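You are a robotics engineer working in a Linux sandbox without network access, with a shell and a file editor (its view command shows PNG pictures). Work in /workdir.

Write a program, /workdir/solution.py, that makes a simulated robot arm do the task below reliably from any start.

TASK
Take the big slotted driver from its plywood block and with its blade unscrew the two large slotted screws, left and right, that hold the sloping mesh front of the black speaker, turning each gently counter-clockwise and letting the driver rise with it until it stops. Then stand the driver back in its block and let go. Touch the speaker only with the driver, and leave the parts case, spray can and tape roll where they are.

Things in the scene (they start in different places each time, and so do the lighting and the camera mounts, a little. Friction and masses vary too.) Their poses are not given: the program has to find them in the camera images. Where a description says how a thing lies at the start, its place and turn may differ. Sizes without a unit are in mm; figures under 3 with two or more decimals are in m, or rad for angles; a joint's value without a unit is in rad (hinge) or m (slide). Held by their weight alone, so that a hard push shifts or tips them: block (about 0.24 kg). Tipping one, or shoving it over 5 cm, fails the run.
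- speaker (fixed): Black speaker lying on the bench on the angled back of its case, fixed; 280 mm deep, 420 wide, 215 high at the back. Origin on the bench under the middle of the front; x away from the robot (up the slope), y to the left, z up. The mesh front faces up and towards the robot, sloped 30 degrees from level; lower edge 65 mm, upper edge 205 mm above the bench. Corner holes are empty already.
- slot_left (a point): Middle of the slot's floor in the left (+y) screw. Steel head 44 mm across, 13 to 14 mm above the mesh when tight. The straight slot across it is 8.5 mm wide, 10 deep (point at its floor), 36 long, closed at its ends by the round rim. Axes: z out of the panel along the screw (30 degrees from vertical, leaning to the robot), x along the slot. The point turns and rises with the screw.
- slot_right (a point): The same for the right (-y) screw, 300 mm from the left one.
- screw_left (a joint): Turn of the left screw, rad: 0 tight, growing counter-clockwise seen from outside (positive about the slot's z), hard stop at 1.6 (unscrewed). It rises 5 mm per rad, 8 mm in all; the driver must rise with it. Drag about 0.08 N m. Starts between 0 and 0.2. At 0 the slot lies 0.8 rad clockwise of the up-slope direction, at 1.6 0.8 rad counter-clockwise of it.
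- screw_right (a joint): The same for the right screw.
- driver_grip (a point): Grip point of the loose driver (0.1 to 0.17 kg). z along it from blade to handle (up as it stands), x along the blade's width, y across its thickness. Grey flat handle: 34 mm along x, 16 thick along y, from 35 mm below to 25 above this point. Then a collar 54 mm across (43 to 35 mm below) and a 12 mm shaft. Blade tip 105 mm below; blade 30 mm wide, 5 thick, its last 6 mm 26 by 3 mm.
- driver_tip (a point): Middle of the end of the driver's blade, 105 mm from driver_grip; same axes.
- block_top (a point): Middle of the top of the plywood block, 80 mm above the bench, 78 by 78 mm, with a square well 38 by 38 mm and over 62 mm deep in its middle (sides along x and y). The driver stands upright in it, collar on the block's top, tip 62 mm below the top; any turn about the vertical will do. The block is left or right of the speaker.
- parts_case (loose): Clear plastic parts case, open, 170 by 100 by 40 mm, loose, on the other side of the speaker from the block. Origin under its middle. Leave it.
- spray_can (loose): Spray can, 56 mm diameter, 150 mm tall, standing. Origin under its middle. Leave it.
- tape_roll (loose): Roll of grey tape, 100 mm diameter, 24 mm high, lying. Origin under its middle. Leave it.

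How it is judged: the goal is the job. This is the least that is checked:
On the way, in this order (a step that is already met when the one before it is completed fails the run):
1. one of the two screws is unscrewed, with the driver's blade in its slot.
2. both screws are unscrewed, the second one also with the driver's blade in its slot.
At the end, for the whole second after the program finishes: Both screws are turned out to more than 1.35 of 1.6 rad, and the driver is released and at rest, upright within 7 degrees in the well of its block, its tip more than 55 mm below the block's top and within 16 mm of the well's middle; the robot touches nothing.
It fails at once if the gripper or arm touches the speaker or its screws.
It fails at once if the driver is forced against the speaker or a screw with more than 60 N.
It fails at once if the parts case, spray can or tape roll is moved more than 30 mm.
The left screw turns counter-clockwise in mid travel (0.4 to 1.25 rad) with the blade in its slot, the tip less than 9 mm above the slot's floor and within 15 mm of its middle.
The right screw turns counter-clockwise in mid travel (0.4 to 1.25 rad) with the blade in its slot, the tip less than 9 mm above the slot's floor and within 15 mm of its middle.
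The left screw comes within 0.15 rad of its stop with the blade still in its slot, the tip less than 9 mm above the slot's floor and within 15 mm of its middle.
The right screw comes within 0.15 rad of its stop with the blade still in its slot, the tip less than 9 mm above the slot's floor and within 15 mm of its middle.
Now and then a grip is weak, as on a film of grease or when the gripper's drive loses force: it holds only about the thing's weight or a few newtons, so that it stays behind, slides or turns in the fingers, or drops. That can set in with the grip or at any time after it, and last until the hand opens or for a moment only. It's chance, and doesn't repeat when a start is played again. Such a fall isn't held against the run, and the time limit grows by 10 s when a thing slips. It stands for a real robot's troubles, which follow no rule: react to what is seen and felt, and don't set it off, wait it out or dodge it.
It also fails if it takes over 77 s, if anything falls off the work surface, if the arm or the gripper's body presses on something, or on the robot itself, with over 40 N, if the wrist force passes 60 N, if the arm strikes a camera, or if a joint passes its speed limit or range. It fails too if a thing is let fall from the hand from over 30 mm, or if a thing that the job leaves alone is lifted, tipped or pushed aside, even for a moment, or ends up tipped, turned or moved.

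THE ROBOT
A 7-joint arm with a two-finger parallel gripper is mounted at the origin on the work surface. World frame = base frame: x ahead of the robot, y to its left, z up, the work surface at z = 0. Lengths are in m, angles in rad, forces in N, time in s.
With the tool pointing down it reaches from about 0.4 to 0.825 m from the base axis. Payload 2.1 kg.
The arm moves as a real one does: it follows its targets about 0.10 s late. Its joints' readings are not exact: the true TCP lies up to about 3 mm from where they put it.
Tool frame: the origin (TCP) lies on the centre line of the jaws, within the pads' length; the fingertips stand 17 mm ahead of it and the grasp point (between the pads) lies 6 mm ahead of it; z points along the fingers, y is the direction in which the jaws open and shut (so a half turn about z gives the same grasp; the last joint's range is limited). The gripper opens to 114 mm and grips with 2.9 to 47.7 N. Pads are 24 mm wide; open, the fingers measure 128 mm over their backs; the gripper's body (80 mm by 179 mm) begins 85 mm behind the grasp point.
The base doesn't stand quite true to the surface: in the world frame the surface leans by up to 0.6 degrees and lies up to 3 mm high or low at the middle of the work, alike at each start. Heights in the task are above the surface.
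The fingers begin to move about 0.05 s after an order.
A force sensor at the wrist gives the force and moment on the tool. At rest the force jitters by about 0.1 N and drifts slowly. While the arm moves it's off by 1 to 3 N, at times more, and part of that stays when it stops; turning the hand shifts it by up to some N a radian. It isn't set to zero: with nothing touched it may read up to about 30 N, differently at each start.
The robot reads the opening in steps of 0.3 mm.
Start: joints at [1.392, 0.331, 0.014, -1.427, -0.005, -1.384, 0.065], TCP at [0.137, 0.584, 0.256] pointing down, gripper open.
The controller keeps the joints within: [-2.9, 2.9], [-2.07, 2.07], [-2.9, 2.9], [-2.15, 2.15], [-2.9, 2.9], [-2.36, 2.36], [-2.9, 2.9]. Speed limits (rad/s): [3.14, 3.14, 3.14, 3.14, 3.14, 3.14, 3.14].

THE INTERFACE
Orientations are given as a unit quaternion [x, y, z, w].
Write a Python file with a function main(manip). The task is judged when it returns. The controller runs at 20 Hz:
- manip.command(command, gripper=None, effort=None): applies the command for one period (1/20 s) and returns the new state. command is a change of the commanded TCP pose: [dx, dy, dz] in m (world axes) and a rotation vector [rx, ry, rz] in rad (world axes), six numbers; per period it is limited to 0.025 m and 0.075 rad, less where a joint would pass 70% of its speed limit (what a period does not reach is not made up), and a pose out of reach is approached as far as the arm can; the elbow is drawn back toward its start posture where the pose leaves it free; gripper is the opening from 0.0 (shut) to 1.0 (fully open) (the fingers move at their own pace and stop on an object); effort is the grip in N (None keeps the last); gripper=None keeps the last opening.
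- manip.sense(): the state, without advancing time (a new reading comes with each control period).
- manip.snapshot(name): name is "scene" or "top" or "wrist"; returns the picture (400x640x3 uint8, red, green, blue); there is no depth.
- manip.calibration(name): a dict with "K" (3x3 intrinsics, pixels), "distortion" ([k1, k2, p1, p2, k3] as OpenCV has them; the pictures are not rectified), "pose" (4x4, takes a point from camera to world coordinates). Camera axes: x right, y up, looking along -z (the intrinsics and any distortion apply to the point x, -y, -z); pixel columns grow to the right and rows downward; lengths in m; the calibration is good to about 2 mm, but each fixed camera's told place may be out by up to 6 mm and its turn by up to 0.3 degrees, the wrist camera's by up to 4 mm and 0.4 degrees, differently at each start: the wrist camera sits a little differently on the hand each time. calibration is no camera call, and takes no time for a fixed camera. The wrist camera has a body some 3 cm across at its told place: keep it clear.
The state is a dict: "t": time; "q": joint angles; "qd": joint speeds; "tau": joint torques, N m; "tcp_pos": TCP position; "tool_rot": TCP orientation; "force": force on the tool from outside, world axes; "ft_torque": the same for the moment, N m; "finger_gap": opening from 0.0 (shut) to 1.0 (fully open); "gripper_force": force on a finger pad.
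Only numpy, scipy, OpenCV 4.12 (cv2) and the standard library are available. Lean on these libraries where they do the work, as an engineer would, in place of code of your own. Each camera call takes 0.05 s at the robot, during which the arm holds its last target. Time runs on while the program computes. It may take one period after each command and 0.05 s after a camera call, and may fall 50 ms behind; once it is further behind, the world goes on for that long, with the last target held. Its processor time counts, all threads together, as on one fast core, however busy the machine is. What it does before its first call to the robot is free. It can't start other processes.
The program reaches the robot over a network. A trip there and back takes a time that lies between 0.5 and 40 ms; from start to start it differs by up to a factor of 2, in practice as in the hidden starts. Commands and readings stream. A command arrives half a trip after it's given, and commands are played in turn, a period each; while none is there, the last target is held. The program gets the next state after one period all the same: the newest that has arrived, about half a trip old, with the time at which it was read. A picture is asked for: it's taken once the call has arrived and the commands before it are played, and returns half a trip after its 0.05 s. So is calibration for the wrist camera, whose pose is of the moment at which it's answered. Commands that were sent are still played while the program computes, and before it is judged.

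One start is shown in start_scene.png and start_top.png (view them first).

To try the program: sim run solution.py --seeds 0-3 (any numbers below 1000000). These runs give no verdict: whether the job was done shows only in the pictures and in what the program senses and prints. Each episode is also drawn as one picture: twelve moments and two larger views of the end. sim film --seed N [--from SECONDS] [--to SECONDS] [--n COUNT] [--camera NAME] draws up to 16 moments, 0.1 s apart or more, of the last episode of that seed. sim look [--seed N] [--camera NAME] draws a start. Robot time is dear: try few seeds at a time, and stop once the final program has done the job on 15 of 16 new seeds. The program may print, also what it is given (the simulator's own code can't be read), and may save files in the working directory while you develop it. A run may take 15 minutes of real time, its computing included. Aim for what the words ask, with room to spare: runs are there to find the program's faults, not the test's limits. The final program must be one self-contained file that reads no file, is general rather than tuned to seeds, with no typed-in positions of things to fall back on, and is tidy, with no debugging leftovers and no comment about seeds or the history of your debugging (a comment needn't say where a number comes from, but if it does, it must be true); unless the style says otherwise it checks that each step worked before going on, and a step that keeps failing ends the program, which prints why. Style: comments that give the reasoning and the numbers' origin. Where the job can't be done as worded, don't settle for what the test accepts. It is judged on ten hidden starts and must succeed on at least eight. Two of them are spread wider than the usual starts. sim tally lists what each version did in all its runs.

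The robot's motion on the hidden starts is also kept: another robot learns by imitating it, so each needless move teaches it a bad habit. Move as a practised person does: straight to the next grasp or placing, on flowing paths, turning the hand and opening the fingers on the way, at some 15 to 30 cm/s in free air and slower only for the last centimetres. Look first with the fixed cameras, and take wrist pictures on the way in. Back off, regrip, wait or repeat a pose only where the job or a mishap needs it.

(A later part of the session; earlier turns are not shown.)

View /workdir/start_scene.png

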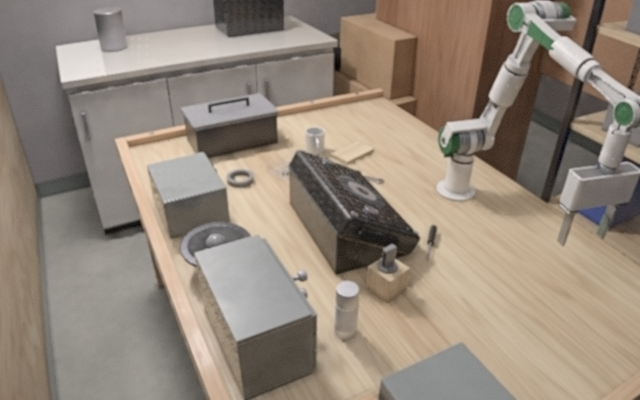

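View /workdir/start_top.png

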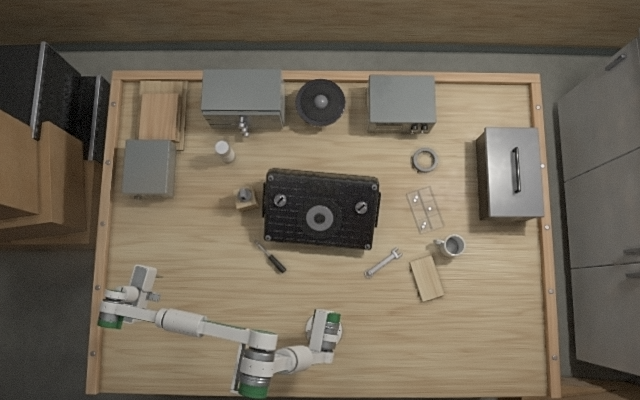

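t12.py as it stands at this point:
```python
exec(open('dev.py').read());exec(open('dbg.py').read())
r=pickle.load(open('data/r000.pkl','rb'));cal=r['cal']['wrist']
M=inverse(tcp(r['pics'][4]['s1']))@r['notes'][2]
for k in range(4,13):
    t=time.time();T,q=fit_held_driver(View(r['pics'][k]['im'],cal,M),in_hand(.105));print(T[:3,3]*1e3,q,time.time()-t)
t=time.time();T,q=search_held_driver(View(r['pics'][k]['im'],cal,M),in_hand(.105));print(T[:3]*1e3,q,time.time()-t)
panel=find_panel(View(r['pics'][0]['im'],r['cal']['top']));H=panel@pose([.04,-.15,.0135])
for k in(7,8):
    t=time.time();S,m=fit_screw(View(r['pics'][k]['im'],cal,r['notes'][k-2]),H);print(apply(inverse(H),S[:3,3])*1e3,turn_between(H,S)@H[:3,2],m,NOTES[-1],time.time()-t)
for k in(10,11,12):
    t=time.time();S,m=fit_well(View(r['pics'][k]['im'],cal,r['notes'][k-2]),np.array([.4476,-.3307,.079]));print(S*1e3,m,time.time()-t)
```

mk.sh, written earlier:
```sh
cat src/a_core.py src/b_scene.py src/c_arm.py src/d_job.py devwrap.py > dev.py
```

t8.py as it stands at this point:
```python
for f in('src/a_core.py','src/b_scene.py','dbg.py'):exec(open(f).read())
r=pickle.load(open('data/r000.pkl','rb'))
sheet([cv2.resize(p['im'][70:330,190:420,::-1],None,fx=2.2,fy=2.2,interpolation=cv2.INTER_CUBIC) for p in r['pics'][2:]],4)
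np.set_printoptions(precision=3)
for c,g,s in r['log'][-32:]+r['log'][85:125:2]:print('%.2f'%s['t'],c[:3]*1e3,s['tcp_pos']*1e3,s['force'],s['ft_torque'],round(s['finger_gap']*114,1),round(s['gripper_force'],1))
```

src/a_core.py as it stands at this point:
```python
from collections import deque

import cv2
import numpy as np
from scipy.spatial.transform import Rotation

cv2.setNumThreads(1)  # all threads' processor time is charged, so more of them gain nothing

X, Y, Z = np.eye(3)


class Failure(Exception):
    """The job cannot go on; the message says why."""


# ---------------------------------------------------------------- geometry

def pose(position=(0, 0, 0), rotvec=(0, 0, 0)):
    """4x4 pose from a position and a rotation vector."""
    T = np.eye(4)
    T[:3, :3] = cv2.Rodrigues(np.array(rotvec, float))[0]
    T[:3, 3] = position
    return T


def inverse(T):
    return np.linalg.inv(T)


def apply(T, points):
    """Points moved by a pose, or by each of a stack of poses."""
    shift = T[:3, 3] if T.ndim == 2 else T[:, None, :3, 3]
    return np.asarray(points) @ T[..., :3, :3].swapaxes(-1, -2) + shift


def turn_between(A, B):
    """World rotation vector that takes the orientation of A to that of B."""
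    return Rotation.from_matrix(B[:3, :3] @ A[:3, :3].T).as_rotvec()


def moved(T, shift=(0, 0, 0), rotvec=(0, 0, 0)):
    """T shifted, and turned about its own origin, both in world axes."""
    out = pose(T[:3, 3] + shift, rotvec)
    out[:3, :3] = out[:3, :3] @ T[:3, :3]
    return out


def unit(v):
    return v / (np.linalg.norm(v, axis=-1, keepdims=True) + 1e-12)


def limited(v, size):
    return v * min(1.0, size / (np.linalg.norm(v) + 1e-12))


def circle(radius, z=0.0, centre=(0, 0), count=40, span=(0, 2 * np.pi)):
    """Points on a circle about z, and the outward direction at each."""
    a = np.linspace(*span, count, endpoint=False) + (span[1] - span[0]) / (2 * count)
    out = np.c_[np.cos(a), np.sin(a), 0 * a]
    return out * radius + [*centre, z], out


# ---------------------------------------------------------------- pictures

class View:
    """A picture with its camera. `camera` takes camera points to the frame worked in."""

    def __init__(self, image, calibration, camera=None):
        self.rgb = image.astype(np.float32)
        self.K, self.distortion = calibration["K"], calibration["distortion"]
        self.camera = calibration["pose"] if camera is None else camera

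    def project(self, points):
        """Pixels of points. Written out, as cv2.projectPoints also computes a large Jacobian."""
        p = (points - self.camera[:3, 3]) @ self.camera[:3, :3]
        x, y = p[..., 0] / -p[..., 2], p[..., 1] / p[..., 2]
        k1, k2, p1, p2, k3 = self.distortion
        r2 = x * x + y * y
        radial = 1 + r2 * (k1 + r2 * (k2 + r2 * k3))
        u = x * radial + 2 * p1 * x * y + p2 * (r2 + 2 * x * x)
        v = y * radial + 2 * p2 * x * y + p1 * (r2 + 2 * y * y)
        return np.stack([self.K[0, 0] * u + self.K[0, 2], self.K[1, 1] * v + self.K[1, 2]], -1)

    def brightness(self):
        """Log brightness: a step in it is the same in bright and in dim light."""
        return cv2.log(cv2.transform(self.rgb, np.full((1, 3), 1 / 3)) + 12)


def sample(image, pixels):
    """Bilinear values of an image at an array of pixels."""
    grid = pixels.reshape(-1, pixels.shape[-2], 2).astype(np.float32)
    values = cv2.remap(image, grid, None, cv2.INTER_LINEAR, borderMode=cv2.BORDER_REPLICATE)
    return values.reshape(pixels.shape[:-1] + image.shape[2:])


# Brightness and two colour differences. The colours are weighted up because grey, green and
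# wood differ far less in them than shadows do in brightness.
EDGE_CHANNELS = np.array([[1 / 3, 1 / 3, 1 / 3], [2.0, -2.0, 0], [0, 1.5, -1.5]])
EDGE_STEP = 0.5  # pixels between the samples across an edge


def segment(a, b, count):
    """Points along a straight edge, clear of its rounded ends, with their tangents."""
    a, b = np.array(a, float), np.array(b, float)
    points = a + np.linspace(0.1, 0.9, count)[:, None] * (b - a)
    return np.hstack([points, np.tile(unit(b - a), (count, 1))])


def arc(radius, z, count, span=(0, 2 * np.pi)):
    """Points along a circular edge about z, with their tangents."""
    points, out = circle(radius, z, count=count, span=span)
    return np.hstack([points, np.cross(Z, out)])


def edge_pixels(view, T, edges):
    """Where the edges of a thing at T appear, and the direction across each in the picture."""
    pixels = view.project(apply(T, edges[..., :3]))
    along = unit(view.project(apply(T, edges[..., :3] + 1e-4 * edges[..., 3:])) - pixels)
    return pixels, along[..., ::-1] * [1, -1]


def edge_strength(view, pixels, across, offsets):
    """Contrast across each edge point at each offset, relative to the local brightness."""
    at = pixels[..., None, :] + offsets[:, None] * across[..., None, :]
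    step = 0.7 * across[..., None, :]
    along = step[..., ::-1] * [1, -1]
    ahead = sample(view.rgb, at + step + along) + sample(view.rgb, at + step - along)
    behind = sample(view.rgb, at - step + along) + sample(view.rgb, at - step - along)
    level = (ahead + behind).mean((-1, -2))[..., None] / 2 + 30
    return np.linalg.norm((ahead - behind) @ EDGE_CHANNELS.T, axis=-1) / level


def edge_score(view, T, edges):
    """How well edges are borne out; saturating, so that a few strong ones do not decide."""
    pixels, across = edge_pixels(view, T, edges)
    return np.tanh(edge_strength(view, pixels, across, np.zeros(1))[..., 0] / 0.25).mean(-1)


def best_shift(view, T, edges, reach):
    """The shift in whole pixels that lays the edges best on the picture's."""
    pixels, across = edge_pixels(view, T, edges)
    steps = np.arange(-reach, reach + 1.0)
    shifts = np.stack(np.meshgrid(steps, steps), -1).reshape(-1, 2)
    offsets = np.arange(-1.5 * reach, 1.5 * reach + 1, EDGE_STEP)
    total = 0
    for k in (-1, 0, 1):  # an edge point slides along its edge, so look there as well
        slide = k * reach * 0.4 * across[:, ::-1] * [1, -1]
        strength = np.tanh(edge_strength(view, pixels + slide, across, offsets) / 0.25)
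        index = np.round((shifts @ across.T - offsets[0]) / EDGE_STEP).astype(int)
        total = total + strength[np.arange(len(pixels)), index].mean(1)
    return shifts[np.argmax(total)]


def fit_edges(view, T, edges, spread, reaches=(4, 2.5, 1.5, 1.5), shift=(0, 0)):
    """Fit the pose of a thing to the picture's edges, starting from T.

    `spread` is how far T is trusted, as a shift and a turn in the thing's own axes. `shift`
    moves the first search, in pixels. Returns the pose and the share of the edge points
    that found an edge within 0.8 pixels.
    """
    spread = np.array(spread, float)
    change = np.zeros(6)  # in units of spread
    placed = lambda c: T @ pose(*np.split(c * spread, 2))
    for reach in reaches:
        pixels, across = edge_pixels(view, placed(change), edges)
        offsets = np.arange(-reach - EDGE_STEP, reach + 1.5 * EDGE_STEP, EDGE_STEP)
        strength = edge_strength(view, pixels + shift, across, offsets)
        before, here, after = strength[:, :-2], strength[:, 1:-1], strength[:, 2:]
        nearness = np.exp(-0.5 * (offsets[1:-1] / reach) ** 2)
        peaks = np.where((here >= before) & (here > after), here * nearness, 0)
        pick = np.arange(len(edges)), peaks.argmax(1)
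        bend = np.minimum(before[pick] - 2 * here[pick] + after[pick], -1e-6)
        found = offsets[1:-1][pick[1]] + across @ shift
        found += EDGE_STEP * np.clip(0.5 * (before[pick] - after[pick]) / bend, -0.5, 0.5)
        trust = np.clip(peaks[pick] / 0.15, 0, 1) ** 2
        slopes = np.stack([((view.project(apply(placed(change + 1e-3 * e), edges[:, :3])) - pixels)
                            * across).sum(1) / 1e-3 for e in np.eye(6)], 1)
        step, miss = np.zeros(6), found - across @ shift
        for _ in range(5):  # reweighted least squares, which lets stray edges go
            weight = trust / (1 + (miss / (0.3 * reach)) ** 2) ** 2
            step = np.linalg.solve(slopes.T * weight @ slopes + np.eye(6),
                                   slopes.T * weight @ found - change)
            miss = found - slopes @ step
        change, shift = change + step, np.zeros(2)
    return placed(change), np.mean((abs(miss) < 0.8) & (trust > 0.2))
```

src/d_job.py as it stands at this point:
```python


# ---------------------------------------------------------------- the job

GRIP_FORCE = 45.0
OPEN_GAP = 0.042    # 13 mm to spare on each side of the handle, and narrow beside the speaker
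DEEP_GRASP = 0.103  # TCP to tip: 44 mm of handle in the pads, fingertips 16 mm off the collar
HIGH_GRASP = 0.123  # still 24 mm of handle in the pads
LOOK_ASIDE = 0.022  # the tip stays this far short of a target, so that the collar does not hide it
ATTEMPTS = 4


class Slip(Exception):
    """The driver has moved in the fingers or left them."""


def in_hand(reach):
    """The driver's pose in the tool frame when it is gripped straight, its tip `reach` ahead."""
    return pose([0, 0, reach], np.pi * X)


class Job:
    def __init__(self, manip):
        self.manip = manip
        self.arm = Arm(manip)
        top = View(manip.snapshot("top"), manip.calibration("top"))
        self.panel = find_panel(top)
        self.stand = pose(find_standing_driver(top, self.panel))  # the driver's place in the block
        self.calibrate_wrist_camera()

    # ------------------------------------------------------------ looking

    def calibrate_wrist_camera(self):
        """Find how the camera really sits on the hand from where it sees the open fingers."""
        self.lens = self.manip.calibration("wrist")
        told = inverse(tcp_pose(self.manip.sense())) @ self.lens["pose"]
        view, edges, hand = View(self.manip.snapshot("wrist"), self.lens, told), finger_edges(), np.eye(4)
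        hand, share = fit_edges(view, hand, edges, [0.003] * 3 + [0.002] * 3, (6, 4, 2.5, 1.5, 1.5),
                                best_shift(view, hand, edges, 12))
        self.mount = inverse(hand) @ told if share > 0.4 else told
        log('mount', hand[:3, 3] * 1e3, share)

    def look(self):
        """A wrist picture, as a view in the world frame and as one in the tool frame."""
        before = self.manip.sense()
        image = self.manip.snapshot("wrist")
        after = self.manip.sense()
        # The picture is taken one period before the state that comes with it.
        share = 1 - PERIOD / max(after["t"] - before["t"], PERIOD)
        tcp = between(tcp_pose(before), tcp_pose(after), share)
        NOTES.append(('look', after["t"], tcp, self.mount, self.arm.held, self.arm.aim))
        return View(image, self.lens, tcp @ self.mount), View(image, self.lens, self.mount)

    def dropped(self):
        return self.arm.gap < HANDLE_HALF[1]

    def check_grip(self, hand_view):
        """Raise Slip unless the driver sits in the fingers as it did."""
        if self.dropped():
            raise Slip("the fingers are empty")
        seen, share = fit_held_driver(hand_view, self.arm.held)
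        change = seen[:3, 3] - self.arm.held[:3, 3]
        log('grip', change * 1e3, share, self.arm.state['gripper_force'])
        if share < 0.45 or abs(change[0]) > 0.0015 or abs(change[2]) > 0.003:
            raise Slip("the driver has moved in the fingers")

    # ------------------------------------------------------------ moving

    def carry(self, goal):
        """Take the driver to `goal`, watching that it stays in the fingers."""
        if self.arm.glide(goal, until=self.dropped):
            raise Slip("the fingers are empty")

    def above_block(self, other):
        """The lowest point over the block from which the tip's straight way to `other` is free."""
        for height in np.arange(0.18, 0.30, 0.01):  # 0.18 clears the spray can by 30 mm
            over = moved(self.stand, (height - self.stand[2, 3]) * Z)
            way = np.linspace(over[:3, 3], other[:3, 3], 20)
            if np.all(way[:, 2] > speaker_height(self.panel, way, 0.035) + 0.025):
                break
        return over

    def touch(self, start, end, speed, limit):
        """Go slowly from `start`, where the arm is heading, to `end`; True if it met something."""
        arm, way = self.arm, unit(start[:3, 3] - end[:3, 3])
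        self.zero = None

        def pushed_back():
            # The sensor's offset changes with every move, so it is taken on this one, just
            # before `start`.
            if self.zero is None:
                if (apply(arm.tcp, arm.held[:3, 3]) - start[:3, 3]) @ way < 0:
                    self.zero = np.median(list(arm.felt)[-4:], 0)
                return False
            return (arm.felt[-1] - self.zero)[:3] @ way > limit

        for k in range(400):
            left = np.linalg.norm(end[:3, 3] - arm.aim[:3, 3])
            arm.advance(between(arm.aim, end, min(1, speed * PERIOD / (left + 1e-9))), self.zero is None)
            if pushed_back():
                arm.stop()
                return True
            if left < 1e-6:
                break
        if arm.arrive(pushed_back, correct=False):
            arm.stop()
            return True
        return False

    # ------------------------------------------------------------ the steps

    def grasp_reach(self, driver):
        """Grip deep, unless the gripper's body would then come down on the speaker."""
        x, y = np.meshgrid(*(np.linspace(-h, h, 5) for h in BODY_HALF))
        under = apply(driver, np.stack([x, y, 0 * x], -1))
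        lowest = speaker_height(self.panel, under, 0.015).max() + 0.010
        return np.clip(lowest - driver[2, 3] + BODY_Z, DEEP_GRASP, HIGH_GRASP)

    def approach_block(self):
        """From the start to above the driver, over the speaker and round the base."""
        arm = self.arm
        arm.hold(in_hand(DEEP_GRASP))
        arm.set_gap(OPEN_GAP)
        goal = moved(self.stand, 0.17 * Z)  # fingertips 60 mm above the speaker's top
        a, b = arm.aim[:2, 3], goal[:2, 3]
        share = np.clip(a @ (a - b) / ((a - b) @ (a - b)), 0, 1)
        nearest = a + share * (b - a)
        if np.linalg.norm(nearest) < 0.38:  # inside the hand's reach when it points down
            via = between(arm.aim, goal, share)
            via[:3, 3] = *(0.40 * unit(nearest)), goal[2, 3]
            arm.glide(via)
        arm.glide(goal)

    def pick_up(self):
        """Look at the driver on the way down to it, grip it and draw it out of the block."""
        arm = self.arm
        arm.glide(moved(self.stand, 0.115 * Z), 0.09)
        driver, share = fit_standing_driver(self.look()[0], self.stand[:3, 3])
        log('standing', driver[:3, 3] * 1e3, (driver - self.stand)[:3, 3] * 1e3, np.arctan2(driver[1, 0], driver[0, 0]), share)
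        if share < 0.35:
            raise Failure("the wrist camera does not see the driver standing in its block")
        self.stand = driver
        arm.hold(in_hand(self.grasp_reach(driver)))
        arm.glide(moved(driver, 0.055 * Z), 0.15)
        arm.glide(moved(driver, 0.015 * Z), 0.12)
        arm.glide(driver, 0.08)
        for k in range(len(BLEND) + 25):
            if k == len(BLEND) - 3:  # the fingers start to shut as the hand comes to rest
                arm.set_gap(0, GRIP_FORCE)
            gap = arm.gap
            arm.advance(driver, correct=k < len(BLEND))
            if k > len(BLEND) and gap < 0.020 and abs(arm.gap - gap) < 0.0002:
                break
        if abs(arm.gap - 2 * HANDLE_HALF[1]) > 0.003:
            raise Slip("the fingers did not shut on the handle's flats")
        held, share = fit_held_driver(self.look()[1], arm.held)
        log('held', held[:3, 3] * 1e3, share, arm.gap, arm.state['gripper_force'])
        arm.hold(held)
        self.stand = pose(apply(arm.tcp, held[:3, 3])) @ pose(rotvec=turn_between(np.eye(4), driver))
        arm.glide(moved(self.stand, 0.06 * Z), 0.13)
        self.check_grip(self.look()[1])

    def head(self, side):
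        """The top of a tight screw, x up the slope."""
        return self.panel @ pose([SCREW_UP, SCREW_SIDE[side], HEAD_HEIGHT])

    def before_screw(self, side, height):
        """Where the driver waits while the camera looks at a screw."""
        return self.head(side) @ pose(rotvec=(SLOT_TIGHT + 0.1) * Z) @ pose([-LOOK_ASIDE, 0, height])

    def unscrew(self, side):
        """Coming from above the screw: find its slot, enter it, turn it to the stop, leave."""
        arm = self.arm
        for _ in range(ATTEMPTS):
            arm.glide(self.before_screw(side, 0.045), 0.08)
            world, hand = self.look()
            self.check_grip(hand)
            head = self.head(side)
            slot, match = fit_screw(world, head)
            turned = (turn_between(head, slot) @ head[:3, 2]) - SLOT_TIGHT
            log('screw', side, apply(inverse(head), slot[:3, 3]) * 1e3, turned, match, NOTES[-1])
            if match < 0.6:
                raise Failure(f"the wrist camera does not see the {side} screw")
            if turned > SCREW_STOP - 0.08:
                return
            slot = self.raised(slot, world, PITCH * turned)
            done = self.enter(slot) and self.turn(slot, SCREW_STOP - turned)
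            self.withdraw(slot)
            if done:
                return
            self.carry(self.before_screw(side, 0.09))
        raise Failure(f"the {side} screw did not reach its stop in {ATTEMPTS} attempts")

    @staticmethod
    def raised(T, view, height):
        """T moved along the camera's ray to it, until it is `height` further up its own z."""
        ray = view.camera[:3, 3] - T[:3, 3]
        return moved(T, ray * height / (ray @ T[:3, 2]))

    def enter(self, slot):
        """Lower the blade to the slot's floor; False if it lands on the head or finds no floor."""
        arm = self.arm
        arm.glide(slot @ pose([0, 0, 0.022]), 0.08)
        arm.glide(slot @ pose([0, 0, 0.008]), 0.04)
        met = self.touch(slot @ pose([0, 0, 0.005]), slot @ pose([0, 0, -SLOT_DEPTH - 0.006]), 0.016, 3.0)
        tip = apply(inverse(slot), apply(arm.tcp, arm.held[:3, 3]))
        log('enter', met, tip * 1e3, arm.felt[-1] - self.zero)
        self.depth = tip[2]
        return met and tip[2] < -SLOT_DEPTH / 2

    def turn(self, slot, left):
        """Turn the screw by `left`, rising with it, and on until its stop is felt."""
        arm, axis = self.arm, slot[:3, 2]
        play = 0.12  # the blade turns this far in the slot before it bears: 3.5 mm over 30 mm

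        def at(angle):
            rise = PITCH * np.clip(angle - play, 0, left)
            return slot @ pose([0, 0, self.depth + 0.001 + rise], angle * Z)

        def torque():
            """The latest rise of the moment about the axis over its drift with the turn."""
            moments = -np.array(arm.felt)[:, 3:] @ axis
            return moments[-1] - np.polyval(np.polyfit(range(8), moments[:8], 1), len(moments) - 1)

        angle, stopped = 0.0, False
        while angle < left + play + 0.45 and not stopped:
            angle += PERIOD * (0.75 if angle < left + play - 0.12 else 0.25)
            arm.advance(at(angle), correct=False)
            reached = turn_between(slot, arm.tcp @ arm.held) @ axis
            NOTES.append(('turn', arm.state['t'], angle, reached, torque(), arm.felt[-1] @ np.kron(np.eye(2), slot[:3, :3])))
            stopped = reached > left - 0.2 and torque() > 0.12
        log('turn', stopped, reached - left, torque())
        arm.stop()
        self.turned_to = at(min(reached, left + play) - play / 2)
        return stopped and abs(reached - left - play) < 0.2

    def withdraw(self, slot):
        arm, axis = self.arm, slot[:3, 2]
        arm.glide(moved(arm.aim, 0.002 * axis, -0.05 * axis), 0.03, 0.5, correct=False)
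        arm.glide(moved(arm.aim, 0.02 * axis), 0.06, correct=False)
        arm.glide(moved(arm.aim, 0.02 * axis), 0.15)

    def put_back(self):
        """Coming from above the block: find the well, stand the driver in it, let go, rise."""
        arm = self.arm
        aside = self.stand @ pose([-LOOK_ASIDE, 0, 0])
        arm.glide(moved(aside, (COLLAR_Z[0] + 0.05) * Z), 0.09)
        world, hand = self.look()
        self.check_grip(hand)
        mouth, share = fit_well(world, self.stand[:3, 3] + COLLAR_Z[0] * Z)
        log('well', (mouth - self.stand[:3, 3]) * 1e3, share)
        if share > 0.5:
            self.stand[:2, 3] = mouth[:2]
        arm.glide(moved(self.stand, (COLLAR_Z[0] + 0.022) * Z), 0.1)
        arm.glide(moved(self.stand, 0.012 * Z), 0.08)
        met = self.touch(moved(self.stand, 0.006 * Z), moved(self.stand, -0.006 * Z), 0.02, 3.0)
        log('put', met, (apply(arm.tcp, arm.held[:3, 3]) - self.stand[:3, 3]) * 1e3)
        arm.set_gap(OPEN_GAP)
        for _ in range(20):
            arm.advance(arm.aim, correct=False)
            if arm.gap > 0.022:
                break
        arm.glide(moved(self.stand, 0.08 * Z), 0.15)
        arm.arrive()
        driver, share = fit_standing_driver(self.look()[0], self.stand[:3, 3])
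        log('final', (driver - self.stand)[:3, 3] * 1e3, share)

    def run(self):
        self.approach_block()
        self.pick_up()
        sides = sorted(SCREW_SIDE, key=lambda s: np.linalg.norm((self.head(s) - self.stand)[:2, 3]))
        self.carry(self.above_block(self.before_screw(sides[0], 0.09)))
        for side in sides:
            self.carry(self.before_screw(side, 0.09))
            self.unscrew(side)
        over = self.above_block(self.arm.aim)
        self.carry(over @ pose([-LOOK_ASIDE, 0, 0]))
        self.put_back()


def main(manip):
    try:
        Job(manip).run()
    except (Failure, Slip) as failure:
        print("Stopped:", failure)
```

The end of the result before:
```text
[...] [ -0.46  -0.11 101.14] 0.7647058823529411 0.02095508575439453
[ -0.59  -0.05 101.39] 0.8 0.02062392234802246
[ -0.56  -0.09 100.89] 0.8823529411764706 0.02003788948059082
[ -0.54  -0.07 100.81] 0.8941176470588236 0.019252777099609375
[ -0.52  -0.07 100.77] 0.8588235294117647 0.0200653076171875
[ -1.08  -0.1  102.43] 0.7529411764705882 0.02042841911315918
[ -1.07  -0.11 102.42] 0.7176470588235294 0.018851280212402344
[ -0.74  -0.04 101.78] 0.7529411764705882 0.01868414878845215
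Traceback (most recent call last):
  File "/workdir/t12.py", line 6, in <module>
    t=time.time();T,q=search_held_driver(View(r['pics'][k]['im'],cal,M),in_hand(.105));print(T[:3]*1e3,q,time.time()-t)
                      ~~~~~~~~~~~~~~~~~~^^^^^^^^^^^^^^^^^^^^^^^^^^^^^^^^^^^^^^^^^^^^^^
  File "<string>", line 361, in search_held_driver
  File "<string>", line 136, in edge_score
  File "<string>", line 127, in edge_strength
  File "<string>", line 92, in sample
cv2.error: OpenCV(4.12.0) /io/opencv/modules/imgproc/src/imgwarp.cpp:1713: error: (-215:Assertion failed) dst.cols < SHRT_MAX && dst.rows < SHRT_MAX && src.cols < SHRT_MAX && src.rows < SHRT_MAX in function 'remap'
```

```bash
cd /workdir; python3 - <<'E'
s=open('src/a_core.py').read()
a=s.index("    grid = pixels.reshape(-1, pixels");b=s.index("\n\n# Brightness and two")
s=s[:a]+'''    count, width = pixels.size // 2, 256  # remap wants a grid with sides under 32768
    grid = np.zeros((-(-count // width) * width, 2), np.float32)
    grid[:count] = pixels.reshape(-1, 2)
    values = cv2.remap(image, grid.reshape(-1, width, 2), None, cv2.INTER_LINEAR,
                       borderMode=cv2.BORDER_REPLICATE)
    return values.reshape(len(grid), -1)[:count].reshape(pixels.shape[:-1] + image.shape[2:])
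'''+s[b:]
open('src/a_core.py','w').write(s)
s=open('src/d_job.py').read()
s=s.replace('''        change = seen[:3, 3] - self.arm.held[:3, 3]
        log('grip', change * 1e3, share, self.arm.state['gripper_force'])
        if share < 0.45 or abs(change[0]) > 0.0015 or abs(change[2]) > 0.003:''','''        was, now = (hand_view.project(apply(T, held_driver_edges()[:, :3])) for T in (self.arm.held, seen))
        change = np.linalg.norm(now - was, axis=1).mean()
        log('grip', (seen - self.arm.held)[:3, 3] * 1e3, change, share, self.arm.state['gripper_force'])
        if share < 0.5 or change > 1.5:  # pixels; the light alone makes up to 0.7''')
open('src/d_job.py','w').write(s)
E
sh mk.sh; python3 t12.py
```

```text
[ -0.5   -0.11 101.14] 0.8588235294117647 0.0326075553894043
[ -0.46  -0.11 101.14] 0.7647058823529411 0.028336763381958008
[ -0.59  -0.05 101.39] 0.8 0.02753758430480957
[ -0.56  -0.09 100.89] 0.8823529411764706 0.030768156051635742
[ -0.54  -0.07 100.81] 0.8941176470588236 0.026235103607177734
[ -0.52  -0.07 100.77] 0.8588235294117647 0.025897979736328125
[ -1.08  -0.1  102.43] 0.7529411764705882 0.030969858169555664
[ -1.07  -0.11 102.42] 0.7176470588235294 0.028357505798339844
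[ -0.74  -0.04 101.78] 0.7529411764705882 0.029274940490722656
[[  999.88    -0.      15.34    -0.93]
 [    0.   -1000.      -0.03    -0.03]
 [   15.34     0.03  -999.88    97.79]] 0.8117647058823529 1.5957870483398438
[ 3.   -1.96 -0.  ] -0.7405606910586358 0.9497909965186292 ('scale', np.float64(-0.0019480905064882977), np.float64(-0.0015730057263954776)) 0.07160615921020508
[ 3.82 -2.05 -0.  ] -0.6942479622550308 0.64658307692185 ('scale', np.float64(-0.0012552459398250642), np.float64(0.013727014240735058)) 0.06804299354553223
[ 448.27 -330.26   79.22] 0.875 0.1349942684173584
[ 448.34 -330.27   79.17] 0.8 0.13266611099243164
[ 447.96 -330.2    79.01] 0.6 0.13844037055969238
```

```bash
cd /workdir; sim run dev.py --seeds 5
```

```text
seed 5: ran (31.9 s, 0.38 s of it while the program computed)
  peaks (forces smoothed over 0.04 s; joint_speed as a share of its limit): {'wrist_N': 11.67, 'joint_speed': 0.6}
  printed:
    0.0 mount [3.55 1.39 2.64] 0.88
    4.7 standing [ 447.93 -330.69   17.94] [ 1.93  0.31 -0.06] -0.451 0.734
    6.5 held [ -0.27  -0.09 101.04] 0.8 0.016 44.952
    7.0 grip [ 0.17 -0.02 -0.55] 0.131 0.906 44.951
    9.2 grip [ 0.63  0.06 -1.34] 0.34 0.788 44.952
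    9.2 screw right [ 3.19 -1.11 -0.  ] 0.063 0.949 ('scale', -0.0009, -0.0016)
    11.8 enter True [ -1.16  -0.52 -13.22] [-6.3  -0.85  8.86  0.31  0.28  0.24]
    15.1 turn True 0.198 0.187
    17.6 grip [ 0.63  0.05 -1.37] 0.345 0.824 44.953
    17.6 screw left [ 2.29 -0.63  0.  ] 0.108 0.944 ('scale', -0.0019, -0.0024)
    20.3 enter True [ -1.22  -0.61 -15.09] [-3.9  -2.4   7.17 -0.22  0.12 -0.08]
    23.5 turn True 0.195 0.146
    26.7 grip [ 0.11 -0.06 -0.18] 0.194 0.859 44.952
    26.7 well [ 0.9   0.21 62.15] 1.0
    29.2 put True [-0.15  0.   -0.18]
    30.5 final [ 1.75 -1.15  0.18] 0.696
    saved 1
seed 5 drawn, picture: /workdir/pics/film_27_5.png
1 run
```

```bash
cd /workdir; cat > tn.py <<'E'
import sys
exec(open('dev.py').read());exec(open('dbg.py').read())
r=pickle.load(open(f'data/r{int(sys.argv[1]):03d}.pkl','rb'));np.set_printoptions(precision=3)
for n in r['notes']:
    if n[0]=='turn':print('%.2f %.3f %.3f %.3f'%n[1:5],n[5])
if len(sys.argv)>2:
  for c,g,s in r['log']:
    if float(sys.argv[2])<s['t']<float(sys.argv[3]):print('%.2f'%s['t'],c[:3]*1e3,s['tcp_pos']*1e3,s['force'],s['ft_torque'],round(s['finger_gap']*114,1),round(s['gripper_force'],1))
E
python3 tn.py 1 10.2 12.2 | awk 'NR<68 || NR>130'
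```

View /workdir/pics/film_27_5.png

```text
11.85 0.038 -0.001 -0.023 [  5.669 -10.752  10.188  -0.723   0.332   0.017]
11.90 0.075 -0.001 -0.026 [  6.039 -10.889   9.15   -0.692   0.26    0.011]
11.95 0.113 -0.001 -0.015 [  6.103 -10.631   7.97   -0.688   0.13    0.007]
12.00 0.150 -0.000 0.021 [  6.616 -10.528   7.623  -0.676   0.065  -0.008]
12.05 0.188 -0.000 0.030 [  6.692 -10.298   7.395  -0.692   0.03   -0.006]
12.10 0.225 0.004 0.034 [ 6.996 -9.804  6.819 -0.722 -0.027 -0.001]
12.15 0.263 0.016 0.036 [  7.614 -10.522   6.533  -0.818  -0.107  -0.003]
12.20 0.300 0.034 0.011 [  8.188 -10.666   5.275  -0.853  -0.148   0.002]
12.25 0.338 0.058 -0.017 [  7.904 -10.203   4.016  -0.814  -0.175   0.017]
12.30 0.375 0.087 -0.048 [ 6.325 -9.787  4.74  -0.748 -0.164  0.034]
12.35 0.412 0.119 -0.064 [ 7.398 -9.381  4.706 -0.713 -0.18   0.043]
12.40 0.450 0.151 0.052 [  8.478 -10.148   5.04   -0.792  -0.262  -0.067]
12.45 0.487 0.186 0.054 [  7.425 -10.675   5.137  -0.76   -0.269  -0.049]
12.50 0.525 0.222 0.072 [ 7.444 -9.932  7.084 -0.715 -0.249 -0.038]
12.55 0.562 0.259 0.076 [  6.924 -10.672   6.658  -0.7    -0.194  -0.012]
12.60 0.600 0.296 0.003 [ 6.921 -9.413  7.374 -0.686 -0.2   -0.009]
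12.65 0.637 0.334 -0.055 [  7.291 -10.333   6.943  -0.705  -0.195   0.006]
12.70 0.675 0.371 -0.107 [ 6.686 -9.557  6.761 -0.699 -0.177  0.034]
12.75 0.712 0.409 -0.126 [ 7.031 -9.257  6.656 -0.706 -0.146  0.052]
12.80 0.750 0.446 -0.124 [ 7.325 -9.433  7.329 -0.695 -0.167  0.058]
12.85 0.787 0.484 -0.108 [ 6.943 -9.179  7.052 -0.702 -0.177  0.072]
12.90 0.825 0.521 -0.060 [ 5.602 -9.895  6.235 -0.701 -0.175  0.088]
12.95 0.862 0.559 -0.002 [  6.397 -10.148   6.67   -0.696  -0.165   0.114]
13.00 0.900 0.597 -0.001 [  5.403 -10.246   7.295  -0.7    -0.15    0.126]
13.05 0.937 0.634 0.003 [ 5.523 -9.189  6.793 -0.684 -0.145  0.136]
13.10 0.975 0.672 -0.004 [ 4.837 -8.611  6.335 -0.706 -0.134  0.154]
13.15 1.012 0.710 0.002 [ 4.683 -8.92   6.409 -0.702 -0.142  0.174]
13.20 1.050 0.747 0.028 [ 4.564 -8.959  5.151 -0.67  -0.153  0.163]
13.25 1.087 0.785 0.006 [ 4.904 -8.467  6.466 -0.691 -0.149  0.193]
13.30 1.125 0.823 0.020 [ 4.594 -8.698  6.628 -0.668 -0.143  0.196]
13.35 1.163 0.860 0.020 [ 4.635 -8.566  6.775 -0.686 -0.134  0.219]
13.40 1.200 0.898 0.017 [ 4.781 -8.53   7.282 -0.679 -0.12   0.218]
13.45 1.238 0.935 0.014 [ 5.704 -8.102  6.76  -0.693 -0.138  0.231]
13.50 1.275 0.973 0.005 [ 5.248 -8.932  6.866 -0.68  -0.122  0.241]
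13.55 1.313 1.011 0.030 [ 5.273 -9.081  8.185 -0.666 -0.135  0.234]
13.60 1.350 1.048 0.035 [ 4.348 -8.154  6.994 -0.657 -0.14   0.235]
13.65 1.388 1.086 0.024 [ 4.782 -9.3    6.814 -0.677 -0.119  0.252]
13.70 1.425 1.124 0.027 [ 4.442 -9.245  5.959 -0.66  -0.125  0.258]
13.75 1.463 1.161 0.022 [ 5.972 -9.16   6.532 -0.679 -0.154  0.265]
13.80 1.500 1.199 0.010 [ 4.495 -9.138  6.48  -0.659 -0.144  0.262]
13.85 1.538 1.236 -0.005 [ 4.592 -8.993  7.225 -0.703 -0.152  0.281]
13.90 1.550 1.274 0.004 [ 4.492 -8.435  6.099 -0.679 -0.139  0.272]
13.95 1.563 1.311 0.016 [ 4.747 -8.882  6.131 -0.704 -0.122  0.271]
14.00 1.575 1.349 0.027 [ 4.701 -8.575  6.706 -0.689 -0.148  0.259]
14.05 1.588 1.385 0.011 [ 4.074 -9.797  5.423 -0.717 -0.161  0.288]
14.10 1.600 1.420 0.041 [ 2.682 -8.668  6.6   -0.695 -0.137  0.264]
14.15 1.613 1.452 0.024 [ 3.464 -9.299  7.2   -0.718 -0.164  0.275]
14.20 1.625 1.481 0.001 [ 3.76  -8.713  5.79  -0.724 -0.169  0.278]
14.25 1.638 1.507 0.018 [ 4.45  -9.224  5.102 -0.72  -0.164  0.269]
14.30 1.650 1.528 -0.003 [ 3.988 -9.154  5.465 -0.73  -0.18   0.278]
14.35 1.663 1.547 0.001 [ 3.712 -9.843  5.366 -0.743 -0.161  0.274]
14.40 1.675 1.562 0.003 [ 4.526 -9.444  6.273 -0.745 -0.159  0.27 ]
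14.45 1.688 1.576 0.009 [ 3.864 -9.438  5.987 -0.742 -0.17   0.266]
14.50 1.700 1.589 0.008 [ 3.815 -9.718  6.186 -0.75  -0.175  0.272]
14.55 1.713 1.602 0.017 [ 3.836 -9.692  6.631 -0.755 -0.167  0.263]
14.60 1.725 1.615 0.001 [ 3.726 -9.926  5.923 -0.73  -0.171  0.267]
14.65 1.738 1.627 0.004 [ 3.94  -9.184  6.119 -0.746 -0.167  0.267]
14.70 1.750 1.640 -0.010 [ 3.532 -9.59   6.26  -0.766 -0.165  0.276]
14.75 1.763 1.652 -0.007 [ 3.507 -9.398  6.459 -0.758 -0.151  0.267]
14.80 1.775 1.665 0.011 [  3.527 -10.334   6.695  -0.763  -0.13    0.25 ]
14.85 1.788 1.677 0.016 [ 3.718 -9.899  7.258 -0.752 -0.106  0.242]
14.90 1.800 1.689 0.021 [  3.201 -10.344   6.636  -0.752  -0.093   0.247]
14.95 1.812 1.702 0.033 [ 3.364 -9.926  7.086 -0.768 -0.069  0.237]
15.00 1.825 1.714 0.024 [ 3.392 -9.442  7.08  -0.785 -0.057  0.233]
15.05 1.837 1.724 0.109 [ 2.83  -9.278  7.455 -0.761 -0.069  0.13 ]
15.10 1.850 1.735 0.187 [ 2.761 -9.537  6.824 -0.808 -0.083  0.046]
20.39 0.038 0.004 -0.014 [  7.182 -12.543   8.575  -1.272  -0.162   0.028]
10.30 [ 0.475  0.422 -1.372] [526.182 -73.704 268.803] [  2.514 -13.23   -3.26 ] [-0.867  0.287 -0.452] 15.8 45.0
10.35 [ 0.249  0.318 -1.234] [527.444 -73.088 267.894] [  2.12  -12.799  -2.258] [-0.848  0.311 -0.442] 15.8 45.0
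10.40 [ 0.09   0.235 -1.167] [528.586 -72.575 267.2  ] [  2.161 -13.231  -2.42 ] [-0.848  0.296 -0.448] 15.8 45.0
10.45 [-0.009  0.201 -1.206] [529.383 -72.169 266.397] [  2.27  -12.553  -2.185] [-0.828  0.28  -0.421] 15.8 45.0
10.50 [-0.021  0.174 -1.167] [529.376 -71.723 264.954] [  2.538 -12.351  -2.229] [-0.841  0.3   -0.429] 15.8 45.0
10.55 [ 0.128  0.123 -0.966] [529.132 -71.364 263.322] [  2.441 -13.042  -2.447] [-0.86   0.3   -0.432] 15.8 45.0
10.60 [ 0.273  0.091 -0.776] [528.869 -71.082 261.752] [  2.376 -13.116  -2.527] [-0.868  0.307 -0.449] 15.8 45.0
10.65 [ 0.363  0.09  -0.695] [528.695 -70.853 260.344] [  2.43  -12.773  -2.855] [-0.851  0.306 -0.443] 15.8 45.0
10.70 [ 0.385  0.109 -0.693] [528.702 -70.684 259.182] [  2.196 -13.438  -2.361] [-0.851  0.299 -0.449] 15.8 45.0
10.75 [ 0.385  0.109 -0.693] [528.875 -70.547 258.225] [  2.955 -13.042  -2.335] [-0.859  0.291 -0.435] 15.8 45.0
10.80 [ 0.385  0.109 -0.693] [529.138 -70.415 257.372] [  2.955 -13.12   -2.243] [-0.831  0.294 -0.426] 15.8 45.0
10.85 [ 0.385  0.109 -0.693] [529.44  -70.282 256.563] [  2.651 -13.126  -2.121] [-0.83   0.297 -0.429] 15.8 45.0
10.90 [ 0.385  0.109 -0.693] [529.761 -70.152 255.774] [  2.026 -13.318  -2.183] [-0.842  0.29  -0.426] 15.8 45.0
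10.95 [ 0.385  0.109 -0.693] [530.095 -70.028 255.006] [  2.749 -13.009  -2.128] [-0.858  0.292 -0.439] 15.8 45.0
11.00 [ 0.385  0.109 -0.693] [530.441 -69.912 254.255] [  2.753 -13.109  -2.24 ] [-0.864  0.3   -0.435] 15.8 45.0
11.05 [ 0.385  0.109 -0.693] [530.797 -69.8   253.517] [  2.987 -13.084  -1.905] [-0.854  0.287 -0.447] 15.8 45.0
11.10 [ 0.385  0.109 -0.693] [531.158 -69.688 252.789] [  2.896 -12.903  -2.592] [-0.853  0.295 -0.443] 15.8 45.0
11.15 [ 0.385  0.109 -0.693] [531.523 -69.582 252.069] [  2.989 -13.094  -2.768] [-0.856  0.3   -0.438] 15.8 45.0
11.20 [ 0.385  0.109 -0.693] [531.894 -69.472 251.355] [  2.926 -13.238  -2.49 ] [-0.858  0.292 -0.446] 15.8 45.0
11.25 [ 0.385  0.109 -0.693] [532.269 -69.367 250.649] [  2.716 -12.986  -2.368] [-0.857  0.282 -0.449] 15.8 45.0
11.30 [ 0.385  0.109 -0.693] [532.647 -69.26  249.946] [  2.469 -12.685  -2.569] [-0.849  0.294 -0.444] 15.8 45.0
11.35 [ 0.385  0.109 -0.693] [533.027 -69.15  249.245] [  3.023 -13.205  -2.581] [-0.868  0.294 -0.445] 15.8 45.0
11.40 [ 0.385  0.109 -0.693] [533.406 -69.043 248.545] [  2.59  -12.889  -2.883] [-0.849  0.299 -0.42 ] 15.8 45.0
11.45 [ 0.385  0.109 -0.693] [533.787 -68.935 247.847] [  2.31  -12.925  -2.244] [-0.848  0.287 -0.44 ] 15.8 45.0
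11.50 [ 0.385  0.109 -0.693] [534.171 -68.825 247.152] [  2.315 -12.919  -2.663] [-0.858  0.31  -0.427] 15.8 45.0
11.55 [ 0.385  0.109 -0.693] [534.553 -68.718 246.455] [  2.687 -13.39   -2.268] [-0.844  0.285 -0.431] 15.8 45.0
11.60 [ 0.381  0.107 -0.685] [534.936 -68.609 245.761] [  2.505 -12.517  -2.247] [-0.843  0.297 -0.44 ] 15.8 45.0
11.65 [ 0.365  0.103 -0.656] [535.32  -68.5   245.068] [  3.104 -13.058  -1.946] [-0.847  0.293 -0.432] 15.8 45.0
11.70 [ 0.333  0.094 -0.598] [535.699 -68.392 244.376] [  2.639 -13.034  -1.867] [-0.838  0.299 -0.432] 15.8 45.0
11.75 [ 0.284  0.08  -0.512] [535.965 -68.517 244.199] [ -1.152 -14.077   2.867] [-0.698  0.4   -0.32 ] 15.8 45.0
11.80 [-1.798 -0.124  0.915] [536.029 -68.584 244.146] [ -3.868 -13.762   6.369] [-0.548  0.583 -0.196] 15.8 45.0
11.85 [ 0.006 -0.002  0.015] [536.04  -68.63  244.126] [ -4.231 -13.425   7.308] [-0.467  0.629 -0.141] 15.8 45.0
11.90 [ 0.023 -0.009  0.056] [536.048 -68.73  244.131] [ -3.485 -13.578   6.5  ] [-0.466  0.552 -0.159] 15.8 45.0
11.95 [ 0.046 -0.018  0.113] [536.02  -68.777 244.127] [ -2.773 -13.224   5.589] [-0.507  0.437 -0.205] 15.8 45.0
12.00 [ 0.069 -0.027  0.171] [535.996 -68.769 244.123] [ -2.159 -13.33    5.513] [-0.514  0.378 -0.235] 15.8 45.0
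12.05 [ 0.083 -0.034  0.218] [535.979 -68.77  244.12 ] [ -1.906 -13.134   5.421] [-0.539  0.354 -0.251] 15.8 45.0
12.10 [ 0.083 -0.037  0.246] [535.964 -68.804 244.115] [ -1.208 -12.769   5.2  ] [-0.587  0.318 -0.277] 15.8 45.0
12.15 [ 0.067 -0.037  0.25 ] [535.927 -68.993 244.086] [ -0.835 -13.648   4.941] [-0.691  0.294 -0.342] 15.8 45.0
```

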